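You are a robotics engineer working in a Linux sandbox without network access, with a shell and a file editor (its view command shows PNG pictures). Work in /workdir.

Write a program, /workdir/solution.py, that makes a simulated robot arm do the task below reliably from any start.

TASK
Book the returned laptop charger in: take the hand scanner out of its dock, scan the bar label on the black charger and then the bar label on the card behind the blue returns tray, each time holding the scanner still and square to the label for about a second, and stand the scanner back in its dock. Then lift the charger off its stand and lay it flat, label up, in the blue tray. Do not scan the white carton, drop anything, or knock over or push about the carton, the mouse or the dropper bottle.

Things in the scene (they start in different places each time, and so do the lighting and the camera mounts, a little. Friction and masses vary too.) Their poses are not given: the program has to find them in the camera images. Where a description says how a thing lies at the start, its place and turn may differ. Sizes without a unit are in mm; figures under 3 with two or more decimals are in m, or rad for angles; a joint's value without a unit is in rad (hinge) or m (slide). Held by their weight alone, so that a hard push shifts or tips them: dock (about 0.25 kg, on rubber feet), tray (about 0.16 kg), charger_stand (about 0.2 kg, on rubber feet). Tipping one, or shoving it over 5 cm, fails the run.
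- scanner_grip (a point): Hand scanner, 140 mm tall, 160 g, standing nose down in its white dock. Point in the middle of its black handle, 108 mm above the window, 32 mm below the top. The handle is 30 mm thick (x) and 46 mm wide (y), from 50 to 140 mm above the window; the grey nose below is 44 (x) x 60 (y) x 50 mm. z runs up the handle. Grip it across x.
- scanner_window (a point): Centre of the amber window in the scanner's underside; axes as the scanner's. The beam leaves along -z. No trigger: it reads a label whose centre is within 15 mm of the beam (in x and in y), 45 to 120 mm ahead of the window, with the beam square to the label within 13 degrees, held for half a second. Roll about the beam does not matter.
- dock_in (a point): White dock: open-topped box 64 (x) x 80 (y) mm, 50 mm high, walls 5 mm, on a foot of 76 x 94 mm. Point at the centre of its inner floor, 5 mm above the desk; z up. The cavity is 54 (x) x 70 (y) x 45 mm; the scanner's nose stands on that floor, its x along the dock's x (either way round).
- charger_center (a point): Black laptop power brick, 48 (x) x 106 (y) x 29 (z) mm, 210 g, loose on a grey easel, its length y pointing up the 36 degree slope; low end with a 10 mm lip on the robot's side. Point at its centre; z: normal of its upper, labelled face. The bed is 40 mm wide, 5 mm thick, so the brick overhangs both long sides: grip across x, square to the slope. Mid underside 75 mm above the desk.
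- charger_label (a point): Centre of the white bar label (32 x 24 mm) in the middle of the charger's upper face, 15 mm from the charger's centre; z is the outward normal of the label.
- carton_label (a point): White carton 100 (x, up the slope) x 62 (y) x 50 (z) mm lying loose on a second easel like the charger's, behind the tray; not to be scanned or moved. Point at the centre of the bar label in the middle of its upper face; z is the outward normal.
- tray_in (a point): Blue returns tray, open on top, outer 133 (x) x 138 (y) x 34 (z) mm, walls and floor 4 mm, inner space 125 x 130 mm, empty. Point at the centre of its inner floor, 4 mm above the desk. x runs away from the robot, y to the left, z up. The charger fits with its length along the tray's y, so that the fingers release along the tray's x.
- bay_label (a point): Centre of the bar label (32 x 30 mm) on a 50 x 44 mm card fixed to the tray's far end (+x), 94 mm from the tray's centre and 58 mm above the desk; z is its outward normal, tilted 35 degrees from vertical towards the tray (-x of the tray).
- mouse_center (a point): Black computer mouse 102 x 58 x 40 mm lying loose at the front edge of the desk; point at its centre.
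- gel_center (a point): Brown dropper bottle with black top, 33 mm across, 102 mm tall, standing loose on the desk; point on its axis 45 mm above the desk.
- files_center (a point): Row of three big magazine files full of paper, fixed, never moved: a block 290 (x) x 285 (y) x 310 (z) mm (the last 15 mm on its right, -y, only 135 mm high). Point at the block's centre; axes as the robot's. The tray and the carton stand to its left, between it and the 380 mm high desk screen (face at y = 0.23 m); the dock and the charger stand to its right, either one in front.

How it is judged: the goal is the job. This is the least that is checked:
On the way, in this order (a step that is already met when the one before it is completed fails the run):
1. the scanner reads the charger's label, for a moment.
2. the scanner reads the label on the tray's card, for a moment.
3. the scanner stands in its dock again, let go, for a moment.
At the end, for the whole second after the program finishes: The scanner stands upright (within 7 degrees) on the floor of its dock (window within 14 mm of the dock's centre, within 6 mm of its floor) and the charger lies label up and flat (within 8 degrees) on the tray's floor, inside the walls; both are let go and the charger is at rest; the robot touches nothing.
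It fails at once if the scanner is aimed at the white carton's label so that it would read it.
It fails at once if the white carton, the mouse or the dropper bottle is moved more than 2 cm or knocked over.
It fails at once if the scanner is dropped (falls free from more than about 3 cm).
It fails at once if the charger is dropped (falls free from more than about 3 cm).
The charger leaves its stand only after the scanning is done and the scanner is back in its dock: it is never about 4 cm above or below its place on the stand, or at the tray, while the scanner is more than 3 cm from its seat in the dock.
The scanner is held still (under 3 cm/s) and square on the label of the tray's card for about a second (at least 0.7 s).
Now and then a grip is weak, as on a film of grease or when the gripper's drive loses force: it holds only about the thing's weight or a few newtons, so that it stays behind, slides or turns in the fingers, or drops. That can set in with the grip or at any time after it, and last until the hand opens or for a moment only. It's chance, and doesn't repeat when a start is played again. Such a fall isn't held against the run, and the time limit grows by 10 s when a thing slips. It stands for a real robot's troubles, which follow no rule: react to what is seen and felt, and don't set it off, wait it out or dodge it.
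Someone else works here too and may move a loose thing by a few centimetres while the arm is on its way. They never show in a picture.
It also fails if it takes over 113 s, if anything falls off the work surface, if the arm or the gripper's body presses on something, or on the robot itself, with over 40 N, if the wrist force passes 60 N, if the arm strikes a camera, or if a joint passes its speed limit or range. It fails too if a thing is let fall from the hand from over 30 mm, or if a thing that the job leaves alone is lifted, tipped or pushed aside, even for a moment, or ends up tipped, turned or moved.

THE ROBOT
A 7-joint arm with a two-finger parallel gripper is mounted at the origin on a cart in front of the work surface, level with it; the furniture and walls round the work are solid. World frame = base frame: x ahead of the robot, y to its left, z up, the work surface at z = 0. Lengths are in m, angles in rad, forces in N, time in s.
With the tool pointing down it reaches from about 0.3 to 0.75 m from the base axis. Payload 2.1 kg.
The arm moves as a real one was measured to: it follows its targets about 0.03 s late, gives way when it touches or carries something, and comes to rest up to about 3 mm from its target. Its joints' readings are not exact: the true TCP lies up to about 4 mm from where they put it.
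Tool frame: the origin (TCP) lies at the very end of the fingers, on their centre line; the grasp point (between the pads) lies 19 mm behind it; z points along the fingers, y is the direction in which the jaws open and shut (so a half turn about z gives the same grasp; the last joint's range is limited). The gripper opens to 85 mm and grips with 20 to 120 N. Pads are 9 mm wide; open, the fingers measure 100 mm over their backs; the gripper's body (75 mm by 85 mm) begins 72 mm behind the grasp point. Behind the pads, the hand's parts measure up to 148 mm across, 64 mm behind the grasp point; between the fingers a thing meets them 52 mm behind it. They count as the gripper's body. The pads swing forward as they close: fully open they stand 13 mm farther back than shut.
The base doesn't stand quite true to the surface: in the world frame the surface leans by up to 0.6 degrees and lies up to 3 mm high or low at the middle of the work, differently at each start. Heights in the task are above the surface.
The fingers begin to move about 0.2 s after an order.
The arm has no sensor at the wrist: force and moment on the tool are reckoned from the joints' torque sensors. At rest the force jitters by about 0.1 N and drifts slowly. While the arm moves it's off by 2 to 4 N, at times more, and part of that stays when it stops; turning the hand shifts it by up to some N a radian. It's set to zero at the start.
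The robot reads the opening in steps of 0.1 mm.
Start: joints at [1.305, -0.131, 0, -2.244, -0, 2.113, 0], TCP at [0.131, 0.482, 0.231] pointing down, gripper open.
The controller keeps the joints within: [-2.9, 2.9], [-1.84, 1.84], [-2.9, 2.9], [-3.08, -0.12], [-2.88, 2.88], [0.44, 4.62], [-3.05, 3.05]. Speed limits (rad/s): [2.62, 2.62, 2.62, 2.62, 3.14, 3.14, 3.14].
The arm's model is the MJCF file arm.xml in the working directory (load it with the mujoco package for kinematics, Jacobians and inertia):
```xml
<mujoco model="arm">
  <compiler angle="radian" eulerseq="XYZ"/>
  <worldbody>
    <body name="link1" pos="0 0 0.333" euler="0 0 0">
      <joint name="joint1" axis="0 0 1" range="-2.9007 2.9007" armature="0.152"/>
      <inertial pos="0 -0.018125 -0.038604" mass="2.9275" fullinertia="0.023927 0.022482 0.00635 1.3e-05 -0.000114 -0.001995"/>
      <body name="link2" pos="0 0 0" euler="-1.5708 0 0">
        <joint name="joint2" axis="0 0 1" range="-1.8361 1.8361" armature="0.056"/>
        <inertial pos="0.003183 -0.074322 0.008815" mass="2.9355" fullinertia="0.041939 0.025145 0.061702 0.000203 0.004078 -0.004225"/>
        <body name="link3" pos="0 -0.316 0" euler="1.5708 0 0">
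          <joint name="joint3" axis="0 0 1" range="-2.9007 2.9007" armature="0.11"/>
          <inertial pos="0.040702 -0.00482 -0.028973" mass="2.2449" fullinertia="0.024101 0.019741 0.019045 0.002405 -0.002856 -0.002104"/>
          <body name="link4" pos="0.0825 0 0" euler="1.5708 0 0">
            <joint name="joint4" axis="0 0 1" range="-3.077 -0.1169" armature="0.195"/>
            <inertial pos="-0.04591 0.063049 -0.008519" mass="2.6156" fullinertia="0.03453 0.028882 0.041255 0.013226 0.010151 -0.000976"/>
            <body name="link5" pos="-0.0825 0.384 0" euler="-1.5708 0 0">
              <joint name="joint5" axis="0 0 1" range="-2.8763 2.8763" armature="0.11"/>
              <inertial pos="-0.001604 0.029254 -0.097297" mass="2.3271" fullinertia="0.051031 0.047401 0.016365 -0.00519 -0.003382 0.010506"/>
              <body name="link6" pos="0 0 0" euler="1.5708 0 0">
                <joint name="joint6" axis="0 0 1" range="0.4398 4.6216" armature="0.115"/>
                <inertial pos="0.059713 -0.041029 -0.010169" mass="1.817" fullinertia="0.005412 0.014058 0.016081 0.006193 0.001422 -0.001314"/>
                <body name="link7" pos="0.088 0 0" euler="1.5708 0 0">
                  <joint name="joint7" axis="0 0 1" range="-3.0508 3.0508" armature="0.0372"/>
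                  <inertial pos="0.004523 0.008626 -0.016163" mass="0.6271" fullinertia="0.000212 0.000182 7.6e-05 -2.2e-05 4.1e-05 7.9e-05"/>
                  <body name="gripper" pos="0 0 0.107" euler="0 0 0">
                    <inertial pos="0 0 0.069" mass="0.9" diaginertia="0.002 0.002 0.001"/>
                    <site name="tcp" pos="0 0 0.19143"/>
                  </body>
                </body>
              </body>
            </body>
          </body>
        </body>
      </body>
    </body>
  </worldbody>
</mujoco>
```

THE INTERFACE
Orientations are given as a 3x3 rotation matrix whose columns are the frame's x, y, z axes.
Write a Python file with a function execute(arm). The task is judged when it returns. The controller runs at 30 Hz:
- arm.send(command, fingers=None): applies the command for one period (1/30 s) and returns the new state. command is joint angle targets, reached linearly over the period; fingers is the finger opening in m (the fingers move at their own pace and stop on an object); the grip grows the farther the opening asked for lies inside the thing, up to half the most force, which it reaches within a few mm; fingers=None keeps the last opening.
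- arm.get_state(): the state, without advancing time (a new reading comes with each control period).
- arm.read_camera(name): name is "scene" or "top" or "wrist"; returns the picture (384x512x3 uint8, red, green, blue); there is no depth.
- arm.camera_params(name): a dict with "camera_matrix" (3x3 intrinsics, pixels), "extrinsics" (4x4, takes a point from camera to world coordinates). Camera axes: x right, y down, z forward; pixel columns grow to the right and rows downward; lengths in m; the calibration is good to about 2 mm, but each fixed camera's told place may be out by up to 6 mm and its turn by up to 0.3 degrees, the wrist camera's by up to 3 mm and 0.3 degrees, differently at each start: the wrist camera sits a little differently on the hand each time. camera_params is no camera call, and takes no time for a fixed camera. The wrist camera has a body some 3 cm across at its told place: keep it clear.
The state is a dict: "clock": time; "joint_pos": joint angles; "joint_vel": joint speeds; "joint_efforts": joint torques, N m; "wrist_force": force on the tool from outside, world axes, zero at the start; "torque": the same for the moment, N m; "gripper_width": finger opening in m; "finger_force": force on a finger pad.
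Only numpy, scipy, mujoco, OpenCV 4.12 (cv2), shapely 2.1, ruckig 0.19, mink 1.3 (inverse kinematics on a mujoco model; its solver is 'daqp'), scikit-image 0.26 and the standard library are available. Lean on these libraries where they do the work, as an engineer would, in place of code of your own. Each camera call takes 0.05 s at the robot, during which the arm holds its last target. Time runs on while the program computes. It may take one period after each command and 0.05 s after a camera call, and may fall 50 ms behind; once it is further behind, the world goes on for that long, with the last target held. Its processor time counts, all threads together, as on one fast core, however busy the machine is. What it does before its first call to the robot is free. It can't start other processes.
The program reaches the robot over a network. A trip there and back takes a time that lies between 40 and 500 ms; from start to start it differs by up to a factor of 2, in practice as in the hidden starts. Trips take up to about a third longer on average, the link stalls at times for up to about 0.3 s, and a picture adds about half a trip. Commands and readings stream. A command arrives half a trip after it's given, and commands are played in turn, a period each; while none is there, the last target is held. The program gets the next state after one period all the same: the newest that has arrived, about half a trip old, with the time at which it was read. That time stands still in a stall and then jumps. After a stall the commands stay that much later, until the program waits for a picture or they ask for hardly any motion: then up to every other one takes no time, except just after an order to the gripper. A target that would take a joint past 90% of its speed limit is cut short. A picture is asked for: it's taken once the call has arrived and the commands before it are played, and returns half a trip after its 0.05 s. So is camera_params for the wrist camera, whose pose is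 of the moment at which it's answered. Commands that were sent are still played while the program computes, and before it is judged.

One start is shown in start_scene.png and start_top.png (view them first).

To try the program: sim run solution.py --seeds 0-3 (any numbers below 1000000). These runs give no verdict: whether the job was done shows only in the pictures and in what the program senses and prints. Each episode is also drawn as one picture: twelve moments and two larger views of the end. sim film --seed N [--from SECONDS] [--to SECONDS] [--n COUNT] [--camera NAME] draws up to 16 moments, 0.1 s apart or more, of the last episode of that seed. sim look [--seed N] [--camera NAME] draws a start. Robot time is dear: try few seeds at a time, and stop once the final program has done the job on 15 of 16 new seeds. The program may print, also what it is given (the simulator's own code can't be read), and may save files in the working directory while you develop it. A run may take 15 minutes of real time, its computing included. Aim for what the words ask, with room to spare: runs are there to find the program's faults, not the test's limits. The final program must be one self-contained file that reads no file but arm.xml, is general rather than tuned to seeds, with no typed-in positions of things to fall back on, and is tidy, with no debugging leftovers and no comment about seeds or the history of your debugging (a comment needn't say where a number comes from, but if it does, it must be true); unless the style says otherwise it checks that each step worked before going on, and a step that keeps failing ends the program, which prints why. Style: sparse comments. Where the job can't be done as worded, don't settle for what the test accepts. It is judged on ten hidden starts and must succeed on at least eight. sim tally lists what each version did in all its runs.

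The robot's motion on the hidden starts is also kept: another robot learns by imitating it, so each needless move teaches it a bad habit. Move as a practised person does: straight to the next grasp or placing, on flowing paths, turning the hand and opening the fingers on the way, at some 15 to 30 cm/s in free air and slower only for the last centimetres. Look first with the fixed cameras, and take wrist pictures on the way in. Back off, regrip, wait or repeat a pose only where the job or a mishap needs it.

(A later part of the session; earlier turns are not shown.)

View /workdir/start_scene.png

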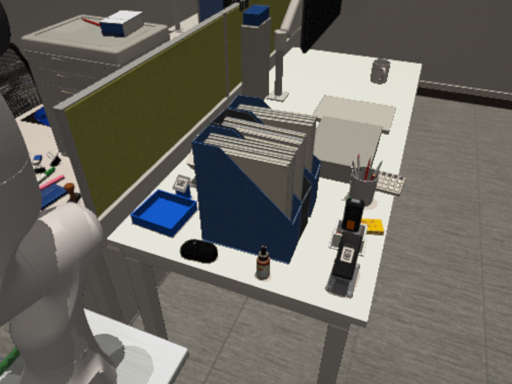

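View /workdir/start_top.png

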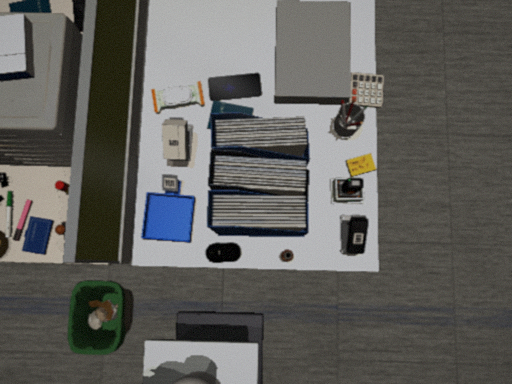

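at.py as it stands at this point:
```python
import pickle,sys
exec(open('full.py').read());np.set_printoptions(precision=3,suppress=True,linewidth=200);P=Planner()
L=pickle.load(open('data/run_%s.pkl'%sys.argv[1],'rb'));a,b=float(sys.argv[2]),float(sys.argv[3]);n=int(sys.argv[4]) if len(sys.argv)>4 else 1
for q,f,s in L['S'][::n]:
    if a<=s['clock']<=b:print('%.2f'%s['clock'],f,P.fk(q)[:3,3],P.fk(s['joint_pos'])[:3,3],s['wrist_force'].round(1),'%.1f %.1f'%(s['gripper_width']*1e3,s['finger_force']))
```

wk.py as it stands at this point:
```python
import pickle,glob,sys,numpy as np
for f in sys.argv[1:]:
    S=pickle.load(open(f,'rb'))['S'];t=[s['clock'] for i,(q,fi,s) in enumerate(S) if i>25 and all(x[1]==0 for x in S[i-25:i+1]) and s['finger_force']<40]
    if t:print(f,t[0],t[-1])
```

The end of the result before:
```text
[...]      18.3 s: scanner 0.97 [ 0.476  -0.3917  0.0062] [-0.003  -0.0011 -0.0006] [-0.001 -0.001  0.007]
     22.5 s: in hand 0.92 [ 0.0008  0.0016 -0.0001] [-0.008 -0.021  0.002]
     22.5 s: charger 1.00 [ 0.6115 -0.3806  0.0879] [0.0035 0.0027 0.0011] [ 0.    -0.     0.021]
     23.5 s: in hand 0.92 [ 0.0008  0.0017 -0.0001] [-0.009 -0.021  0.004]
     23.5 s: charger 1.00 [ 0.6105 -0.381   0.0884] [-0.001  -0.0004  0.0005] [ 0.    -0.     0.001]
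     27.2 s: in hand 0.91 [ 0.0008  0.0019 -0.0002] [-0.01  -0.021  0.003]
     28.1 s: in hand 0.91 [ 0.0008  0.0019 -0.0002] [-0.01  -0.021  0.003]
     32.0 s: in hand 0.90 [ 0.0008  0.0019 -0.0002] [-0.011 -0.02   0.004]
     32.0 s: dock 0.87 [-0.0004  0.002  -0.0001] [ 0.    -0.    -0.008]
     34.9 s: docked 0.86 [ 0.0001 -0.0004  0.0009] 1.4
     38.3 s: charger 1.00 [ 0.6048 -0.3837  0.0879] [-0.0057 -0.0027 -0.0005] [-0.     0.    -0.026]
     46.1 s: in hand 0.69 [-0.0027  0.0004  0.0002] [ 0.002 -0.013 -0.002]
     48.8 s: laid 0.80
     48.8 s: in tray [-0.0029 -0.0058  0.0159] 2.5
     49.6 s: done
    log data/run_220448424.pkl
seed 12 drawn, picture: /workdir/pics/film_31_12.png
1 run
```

```bash
cd /workdir; grep 'seed.*ran\|in hand' o.txt | cut -c1-90 | awk '/seed/||NR%2==0'; python at.py 220343204 11.7 15.3 3; python at.py 220131134 26.8 28.4 2;python at.py 219655328 31.1 31.3; sim film --seed 10 --from 12.2 --to 15 --n 8 --camera wrist
```

```text
seed 9: ran (40.58 s, 1.31 s of it while the program computed)
     13.6 s: in hand 0.93 [ 0.0027 -0.0006  0.    ] [-0.007  0.    -0.003]
     17.8 s: in hand 0.92 [ 0.0024 -0.0004  0.0001] [-0.008 -0.005 -0.001]
     22.1 s: in hand 0.94 [ 0.0025 -0.0002  0.0002] [-0.009 -0.005  0.001]
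     35.8 s: in hand 0.89 [ 0.0022 -0.0007 -0.    ] [ 0.001  0.007 -0.009]
seed 10: ran (37.08 s, 1.02 s of it while the program computed)
     11.0 s: in hand 0.91 [-0.0006  0.0014 -0.0001] [ 0.008 -0.014  0.006]
     15.3 s: in hand 0.91 [-0.0007  0.0012 -0.0001] [ 0.009 -0.015  0.007]
     20.2 s: in hand 0.88 [-0.0006  0.0013 -0.0002] [ 0.009 -0.014  0.008]
seed 11: ran (36.28 s, 1.12 s of it while the program computed)
     11.7 s: in hand 0.92 [-0.0007 -0.0006 -0.0001] [-0.001 -0.017  0.011]
     15.7 s: in hand 0.93 [-0.0007 -0.0006 -0.0001] [-0.    -0.017  0.012]
     31.6 s: in hand 0.88 [ 0.0013 -0.0003 -0.003 ] [ 0.003  0.02  -0.009]
seed 12: ran (36.95 s, 1.18 s of it while the program computed)
     10.2 s: in hand 0.93 [-0.0019  0.0013 -0.0001] [-0.003 -0.038  0.023]
     15.0 s: in hand 0.93 [-0.0019  0.0015 -0.0002] [-0.005 -0.037  0.035]
     19.7 s: in hand 0.92 [-0.0017  0.0015 -0.0003] [-0.005 -0.033  0.037]
seed 13: ran (37.13 s, 1.01 s of it while the program computed)
     11.3 s: in hand 0.96 [-0.0001 -0.0006 -0.    ] [-0.003 -0.014 -0.008]
     15.8 s: in hand 0.96 [-0.0001 -0.0007 -0.    ] [-0.002 -0.014 -0.005]
     20.5 s: in hand 0.94 [-0.     -0.0005 -0.    ] [-0.003 -0.014 -0.002]
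seed 14: ran (36.96 s, 1.08 s of it while the program computed)
     11.5 s: in hand 0.95 [-0.001   0.0003 -0.    ] [-0.004 -0.02   0.025]
     15.5 s: in hand 0.96 [-0.001   0.0004  0.    ] [-0.005 -0.02   0.031]
     31.9 s: in hand 0.96 [ 0.0005 -0.0004  0.0051] [ 0.003  0.014 -0.004]
seed 15: ran (37.46 s, 1.23 s of it while the program computed)
     10.9 s: in hand 0.88 [ 0.0004  0.0025 -0.0001] [ 0.008 -0.009  0.014]
     15.0 s: in hand 0.90 [ 0.0004  0.0021 -0.0002] [ 0.01  -0.009  0.021]
     20.0 s: in hand 0.83 [ 0.0004  0.0024 -0.0003] [ 0.009 -0.008  0.023]
seed 16: ran (37.79 s, 1.18 s of it while the program computed)
     11.1 s: in hand 0.94 [-0.0014  0.0004 -0.0001] [ 0.004 -0.022 -0.004]
     15.6 s: in hand 0.93 [-0.0014  0.0002 -0.0001] [ 0.006 -0.022 -0.008]
     20.3 s: in hand 0.91 [-0.0012  0.0004 -0.0002] [ 0.005 -0.021 -0.003]
12.00 0.0 [ 0.335 -0.416  0.238] [ 0.334 -0.416  0.236] [ 0.2 -1.4 -0.3] 29.4 26.2
12.10 0.0 [ 0.335 -0.414  0.239] [ 0.334 -0.416  0.236] [ 0.3 -1.4 -0.5] 29.4 26.2
12.20 0.0 [ 0.337 -0.406  0.244] [ 0.334 -0.416  0.236] [ 0.2 -1.3 -0.4] 29.4 26.2
12.28 0.0 [ 0.341 -0.39   0.251] [ 0.334 -0.416  0.236] [ 0.  -1.9 -2. ] 29.4 26.2
12.40 0.0 [ 0.344 -0.367  0.259] [ 0.337 -0.411  0.239] [-0.3 -4.1 -2.4] 29.4 26.2
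12.48 0.0 [ 0.346 -0.341  0.266] [ 0.34  -0.4    0.245] [-1.4 -1.6 -5. ] 29.4 26.2
12.57 0.0 [ 0.347 -0.314  0.27 ] [ 0.344 -0.381  0.254] [-1.1 -2.9 -3.6] 28.6 63.7
12.69 0.0 [ 0.347 -0.287  0.273] [ 0.348 -0.349  0.265] [ 2.  -1.4 -2.9] 28.6 63.7
12.78 0.0 [ 0.347 -0.26   0.274] [ 0.349 -0.326  0.269] [ 0.4 -0.8 -4.2] 28.6 63.8
12.89 0.0 [ 0.347 -0.233  0.275] [ 0.348 -0.298  0.271] [ 0.7 -0.7 -3.4] 28.6 63.8
12.96 0.0 [ 0.347 -0.206  0.275] [ 0.348 -0.28   0.272] [-0.  -3.2 -1.9] 28.6 63.8
13.08 0.0 [ 0.347 -0.179  0.275] [ 0.348 -0.245  0.274] [ 0.8 -0.4 -2.3] 28.6 63.8
13.20 0.0 [ 0.347 -0.152  0.275] [ 0.347 -0.224  0.275] [-0.5  0.9 -1. ] 28.6 63.8
13.29 0.0 [ 0.348 -0.125  0.275] [ 0.346 -0.22   0.273] [-1.4 -6.7 -4.6] 28.6 63.9
13.40 0.0 [ 0.348 -0.098  0.274] [ 0.349 -0.189  0.272] [-0.2 -1.3 -4.5] 28.6 63.9
13.50 0.0 [ 0.349 -0.072  0.274] [ 0.35  -0.155  0.274] [-0.4  1.8 -3. ] 28.6 63.9
13.59 0.0 [ 0.35  -0.045  0.274] [ 0.347 -0.131  0.274] [-0.7 -2.2 -3.4] 28.6 63.9
13.68 0.0 [ 0.352 -0.02   0.273] [ 0.346 -0.109  0.272] [-1.  -1.9 -3.1] 28.6 63.9
13.78 0.0 [0.358 0.005 0.27 ] [ 0.348 -0.083  0.272] [ 0.5 -3.  -0.8] 28.6 63.9
13.88 0.0 [0.366 0.028 0.266] [ 0.349 -0.055  0.273] [ 1.3 -1.9 -2.6] 28.6 63.9
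13.99 0.0 [0.379 0.049 0.259] [ 0.35  -0.027  0.272] [ 0.1 -2.4 -2. ] 28.6 63.9
14.10 0.0 [0.396 0.067 0.251] [0.354 0.    0.27 ] [ 0.7 -1.3 -3.5] 28.6 63.9
14.18 0.0 [0.415 0.081 0.24 ] [0.359 0.018 0.268] [-1.1 -1.6 -0.4] 28.6 63.9
14.27 0.0 [0.436 0.092 0.229] [0.369 0.039 0.264] [-2.2 -1.9 -2.5] 28.6 63.9
14.40 0.0 [0.457 0.099 0.216] [0.389 0.064 0.252] [-2.  -1.4 -2.7] 28.6 63.9
14.50 0.0 [0.474 0.104 0.206] [0.407 0.079 0.241] [-1.8 -0.7 -0.9] 28.6 63.9
14.60 0.0 [0.483 0.107 0.199] [0.428 0.091 0.23 ] [-1.1 -0.1 -4.1] 28.6 63.8
14.70 0.0 [0.487 0.107 0.197] [0.449 0.099 0.217] [-0.6 -0.5 -2.7] 28.6 63.8
14.78 0.0 [0.487 0.107 0.196] [0.465 0.103 0.207] [ 0.7  1.7 -4.3] 28.6 63.9
26.85 0.0 [ 0.437 -0.395  0.081] [ 0.436 -0.395  0.08 ] [0.8 1.4 0.4] 56.9 0.0
26.92 0.0 [ 0.437 -0.395  0.081] [ 0.436 -0.395  0.08 ] [-4.4  1.9  4.2] 46.9 2.3
26.98 0.0 [ 0.437 -0.395  0.081] [ 0.436 -0.395  0.081] [-0.4  0.8 -1.9] 44.6 63.4
27.20 0.0 [ 0.437 -0.395  0.081] [ 0.436 -0.395  0.081] [-1.   0.7 -0.6] 44.6 63.9
27.26 0.0 [ 0.437 -0.395  0.081] [ 0.436 -0.395  0.081] [-0.4  0.4 -1. ] 44.6 63.9
27.32 0.0 [ 0.436 -0.395  0.082] [ 0.436 -0.395  0.081] [ 2.4  0.4 -2.9] 46.2 18.9
27.39 0.0 [ 0.435 -0.395  0.084] [ 0.436 -0.395  0.081] [ 1.9  0.9 -2.6] 46.5 14.3
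27.45 0.0 [ 0.433 -0.394  0.088] [ 0.436 -0.395  0.081] [ 2.3  1.1 -2.8] 46.5 13.7
27.53 0.0 [ 0.431 -0.394  0.095] [ 0.436 -0.395  0.081] [ 2.5  1.4 -2.9] 46.5 13.7
27.57 0.0 [ 0.429 -0.394  0.105] [ 0.436 -0.395  0.081] [ 2.2  1.3 -3.7] 46.5 13.7
27.67 0.0 [ 0.428 -0.393  0.119] [ 0.436 -0.395  0.082] [ 1.2  2.1 -3.9] 46.5 13.2
27.73 0.0 [ 0.427 -0.394  0.135] [ 0.434 -0.396  0.086] [-0.6  0.8 -4.2] 46.5 11.7
27.79 0.0 [ 0.428 -0.394  0.152] [ 0.431 -0.396  0.093] [-1.1  2.2 -5.4] 43.9 67.8
27.87 0.0 [ 0.428 -0.394  0.17 ] [ 0.429 -0.396  0.107] [ 0.6  0.2 -5.5] 43.9 68.0
27.93 0.0 [ 0.428 -0.394  0.188] [ 0.428 -0.396  0.121] [-0.6  0.4 -4. ] 43.9 68.0
28.00 0.0 [ 0.429 -0.394  0.207] [ 0.428 -0.397  0.142] [ 0.6  0.2 -4.6] 43.9 68.0
28.03 0.0 [ 0.429 -0.393  0.225] [ 0.428 -0.396  0.151] [-0.1 -0.4 -3.7] 43.9 68.0
28.12 0.0 [ 0.429 -0.393  0.242] [ 0.429 -0.396  0.177] [-2.1  1.4 -4.9] 43.9 68.0
28.19 0.0 [ 0.429 -0.391  0.26 ] [ 0.43  -0.395  0.195] [ 1.2  2.5 -2.4] 43.9 68.0
28.27 0.0 [ 0.428 -0.389  0.278] [ 0.43  -0.395  0.214] [ 1.4  0.3 -5.3] 43.9 68.0
28.33 0.0 [ 0.428 -0.386  0.295] [ 0.429 -0.394  0.232] [-1.5  2.3 -3. ] 43.9 68.0
28.39 0.0 [ 0.428 -0.38   0.312] [ 0.429 -0.393  0.248] [-1.5  0.6 -4.7] 43.9 68.0
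31.12 0.0 [ 0.453 -0.044  0.388] [ 0.442 -0.181  0.386] [-6.  -9.1 -3.9] 44.7 61.9
31.15 0.0 [ 0.453 -0.035  0.387] [ 0.444 -0.168  0.386] [-3.9 -6.5 -4.3] 45.1 52.7
31.19 0.0 [ 0.454 -0.026  0.385] [ 0.447 -0.151  0.386] [-2.9 -1.  -3. ] 46.2 22.1
31.23 0.0 [ 0.455 -0.017  0.384] [ 0.449 -0.138  0.387] [-1.5 -0.2 -4. ] 44.4 60.7
31.25 0.0 [ 0.455 -0.009  0.382] [ 0.45  -0.128  0.388] [-3.1  1.5 -4.4] 44.3 68.2
31.28 0.0 [ 0.456 -0.001  0.379] [ 0.45  -0.118  0.389] [-3.9  1.  -0.8] 44.3 68.3
31.28 0.0 [0.456 0.008 0.376] [ 0.45  -0.118  0.389] [-3.9  1.  -0.8] 44.3 68.3
picture: /workdir/pics/part_0_10.png
```

```bash
cd /workdir; cat > wk.py <<'E'
import pickle,glob,sys,numpy as np
for f in sys.argv[1:]:
    S=pickle.load(open(f,'rb'))['S'];out=[];cur=None
    for i,(q,fi,s) in enumerate(S):
        if i>22 and all(x[1]==0 for x in S[i-22:i+1]) and s['finger_force']<50:
            if cur is None or i-cur[3]>2:cur=[s['clock'],0,[],i,s['gripper_width']];out.append(cur)
            cur[1]=s['clock'];cur[2].append(s['finger_force']);cur[3]=i
    if out:print(f,['%.1f-%.1f %.0fN w%.0f'%(c[0],c[1],np.median(c[2]),c[4]*1e3) for c in out])
E
python wk.py data/run_2*; python at.py 220288803 7.2 9.2 2;  python at.py 220288803 14 19 6; python at.py 219655328 30.7 31.2
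```

View /workdir/pics/part_0_10.png

```text
data/run_219654094.pkl ['8.5-8.5 16N w30']
data/run_219655328.pkl ['31.2-31.2 22N w46']
data/run_219655402.pkl ['29.7-29.7 1N w51']
data/run_220090195.pkl ['8.2-8.2 0N w33']
data/run_220109102.pkl ['7.6-8.6 3N w29']
data/run_220131134.pkl ['27.3-27.7 14N w46']
data/run_220136752.pkl ['8.0-8.1 0N w42']
data/run_220288803.pkl ['7.6-8.6 10N w30', '13.4-27.1 25N w29']
data/run_220343204.pkl ['8.5-12.5 26N w29', '31.7-31.8 0N w12']
data/run_220448424.pkl ['8.2-8.2 0N w33', '20.4-20.4 1N w31']
7.25 0.0 [ 0.418 -0.412  0.095] [ 0.418 -0.412  0.095] [-1.1  0.1 -1.1] 34.6 0.0
7.32 0.0 [ 0.418 -0.412  0.095] [ 0.419 -0.412  0.095] [ 0.1  0.3 -1.1] 28.7 59.1
7.38 0.0 [ 0.418 -0.412  0.095] [ 0.419 -0.412  0.095] [-0.4 -0.5 -0.2] 28.7 59.5
7.45 0.0 [ 0.418 -0.412  0.095] [ 0.419 -0.412  0.095] [-0.3  0.2  1. ] 28.7 59.5
7.49 0.0 [ 0.418 -0.412  0.096] [ 0.419 -0.412  0.095] [-0.8 -0.1 -1.4] 28.7 59.6
7.58 0.0 [ 0.418 -0.412  0.098] [ 0.418 -0.412  0.095] [ 0.1  0.  -0.5] 29.5 20.5
7.65 0.0 [ 0.418 -0.412  0.101] [ 0.418 -0.412  0.095] [ 0.1 -0.3 -0.5] 29.8 10.7
7.72 0.0 [ 0.418 -0.412  0.103] [ 0.418 -0.412  0.095] [-0.   0.  -0.9] 29.8 10.4
7.78 0.0 [ 0.418 -0.412  0.105] [ 0.419 -0.412  0.095] [-0.9 -0.  -1.8] 29.8 10.4
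7.84 0.0 [ 0.418 -0.412  0.105] [ 0.419 -0.413  0.097] [-0.6  0.1 -4.3] 29.8 10.4
7.90 0.0 [ 0.418 -0.412  0.105] [ 0.419 -0.413  0.1  ] [-0.6  1.8 -4.7] 29.8 10.4
7.97 0.0 [ 0.418 -0.412  0.105] [ 0.419 -0.413  0.104] [ 0.4  0.9 -3.2] 29.8 10.4
8.05 0.0 [ 0.418 -0.412  0.105] [ 0.419 -0.412  0.105] [-0.4 -0.5 -3.4] 29.8 10.1
8.09 0.0 [ 0.418 -0.412  0.104] [ 0.419 -0.412  0.105] [-0.3 -0.5 -3.2] 29.8 10.2
8.18 0.0 [ 0.418 -0.412  0.103] [ 0.419 -0.412  0.105] [-0.7 -0.2 -3. ] 29.8 10.2
8.25 0.0 [ 0.418 -0.412  0.101] [ 0.419 -0.412  0.105] [-0.9 -0.3 -2.7] 29.8 10.1
8.32 0.0 [ 0.418 -0.412  0.098] [ 0.419 -0.412  0.105] [-1.3 -0.6 -3.1] 29.8 10.2
8.36 0.0 [ 0.418 -0.412  0.096] [ 0.419 -0.412  0.104] [-1.8 -0.2 -1.7] 29.8 10.4
8.43 0.0 [ 0.418 -0.412  0.095] [ 0.418 -0.412  0.102] [-1.3  1.2 -1.4] 29.8 10.6
8.52 0.0 [ 0.418 -0.412  0.095] [ 0.418 -0.412  0.098] [-0.9  1.7 -0.2] 29.8 10.6
8.57 0.074 [ 0.418 -0.412  0.095] [ 0.419 -0.412  0.096] [-0.4  3.6 -0.6] 29.8 10.6
8.65 0.074 [ 0.418 -0.412  0.095] [ 0.419 -0.412  0.094] [-1.3  3.4  0.2] 29.8 10.6
8.72 0.074 [ 0.418 -0.412  0.095] [ 0.419 -0.412  0.094] [-0.8  3.7 -0.2] 29.8 10.5
8.78 0.074 [ 0.418 -0.412  0.095] [ 0.419 -0.412  0.094] [-0.6  3.5 -0. ] 29.8 10.5
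8.84 0.074 [ 0.418 -0.412  0.095] [ 0.419 -0.412  0.094] [-0.5  3.7 -0.2] 29.8 10.5
8.91 0.074 [ 0.418 -0.412  0.095] [ 0.419 -0.412  0.094] [-0.4  3.4 -0. ] 30.2 0.0
8.98 0.074 [ 0.418 -0.412  0.095] [ 0.419 -0.412  0.094] [-0.4  3.1 -0.8] 40.7 0.0
9.04 0.074 [ 0.418 -0.412  0.095] [ 0.418 -0.412  0.094] [-0.6  2.9 -0.8] 49.4 0.0
9.12 0.074 [ 0.418 -0.412  0.095] [ 0.418 -0.412  0.094] [-0.8  3.1 -0.2] 60.7 0.0
9.18 0.074 [ 0.418 -0.412  0.095] [ 0.418 -0.412  0.094] [-0.8  3.2  0. ] 70.7 0.0
14.18 0.0 [ 0.419 -0.412  0.202] [ 0.419 -0.413  0.164] [ 1.4  2.6 -5.8] 29.4 25.0
14.38 0.0 [ 0.433 -0.419  0.233] [ 0.423 -0.414  0.203] [ 2.8  0.5 -3.8] 29.4 25.1
14.58 0.0 [ 0.445 -0.433  0.239] [ 0.431 -0.423  0.239] [-3.1  1.7 -0.1] 29.5 25.0
14.77 0.0 [ 0.447 -0.437  0.237] [ 0.442 -0.434  0.237] [-2.9  0.9 -0.8] 29.4 25.0
15.37 0.0 [ 0.449 -0.436  0.235] [ 0.447 -0.437  0.235] [-1.7  1.1 -0.3] 29.4 25.0
15.93 0.0 [ 0.45  -0.435  0.234] [ 0.45  -0.435  0.232] [-0.6  1.4 -0.9] 29.4 25.0
16.12 0.0 [ 0.45  -0.435  0.234] [ 0.45  -0.435  0.232] [-1.   1.  -0.7] 29.4 25.0
16.30 0.0 [ 0.45  -0.435  0.234] [ 0.45  -0.435  0.232] [-1.5  1.5 -0.9] 29.4 25.0
16.92 0.0 [ 0.448 -0.433  0.235] [ 0.45  -0.435  0.232] [-1.6  0.4 -0.7] 29.4 25.0
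17.09 0.0 [ 0.429 -0.416  0.244] [ 0.449 -0.435  0.232] [-1.4 -1.3 -1.5] 29.4 25.0
17.32 0.0 [ 0.397 -0.378  0.258] [ 0.434 -0.422  0.241] [ 1.1 -5.1 -3. ] 29.5 25.0
17.51 0.0 [ 0.372 -0.332  0.268] [ 0.405 -0.39   0.254] [-0.2 -1.7 -2.3] 29.4 25.0
17.72 0.0 [ 0.358 -0.28   0.273] [ 0.376 -0.339  0.267] [-0.1 -0.2 -1. ] 29.4 25.0
17.92 0.0 [ 0.353 -0.227  0.274] [ 0.36  -0.288  0.272] [-1.3 -1.3 -1.6] 29.4 25.0
18.12 0.0 [ 0.353 -0.172  0.274] [ 0.354 -0.234  0.274] [-1.6 -1.4 -1. ] 29.5 25.0
18.32 0.0 [ 0.354 -0.119  0.274] [ 0.353 -0.18   0.274] [-1.5 -2.9 -1.4] 29.4 25.0
18.52 0.0 [ 0.355 -0.065  0.274] [ 0.353 -0.126  0.273] [ 1.1 -1.3 -0.6] 29.4 25.0
18.72 0.0 [ 0.358 -0.013  0.271] [ 0.354 -0.073  0.273] [-2.2 -1.7 -0.7] 29.5 25.0
18.91 0.0 [0.372 0.034 0.262] [ 0.356 -0.023  0.271] [-1.3 -2.1 -1.1] 29.4 25.0
30.87 0.0 [ 0.448 -0.106  0.39 ] [ 0.444 -0.188  0.389] [-2.5  2.9 -2. ] 44.7 62.5
30.93 0.0 [ 0.449 -0.097  0.39 ] [ 0.444 -0.187  0.39 ] [-2.8  0.6 -1.3] 44.7 62.5
30.94 0.0 [ 0.45  -0.088  0.39 ] [ 0.443 -0.188  0.39 ] [-1.8  0.7 -2. ] 44.7 62.5
30.98 0.0 [ 0.45  -0.079  0.39 ] [ 0.442 -0.191  0.389] [-4.5 -0.8 -1.4] 44.7 62.5
31.02 0.0 [ 0.451 -0.07   0.39 ] [ 0.44  -0.195  0.388] [-5.3 -5.5 -2.9] 44.7 62.5
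31.06 0.0 [ 0.452 -0.062  0.389] [ 0.44  -0.194  0.387] [-4.3 -7.4 -1.9] 44.7 62.5
31.09 0.0 [ 0.452 -0.053  0.389] [ 0.441 -0.188  0.386] [ -7.6 -10.5  -3.7] 44.7 61.9
31.12 0.0 [ 0.453 -0.044  0.388] [ 0.442 -0.181  0.386] [-6.  -9.1 -3.9] 44.7 61.9
31.15 0.0 [ 0.453 -0.035  0.387] [ 0.444 -0.168  0.386] [-3.9 -6.5 -4.3] 45.1 52.7
31.19 0.0 [ 0.454 -0.026  0.385] [ 0.447 -0.151  0.386] [-2.9 -1.  -3. ] 46.2 22.1
```

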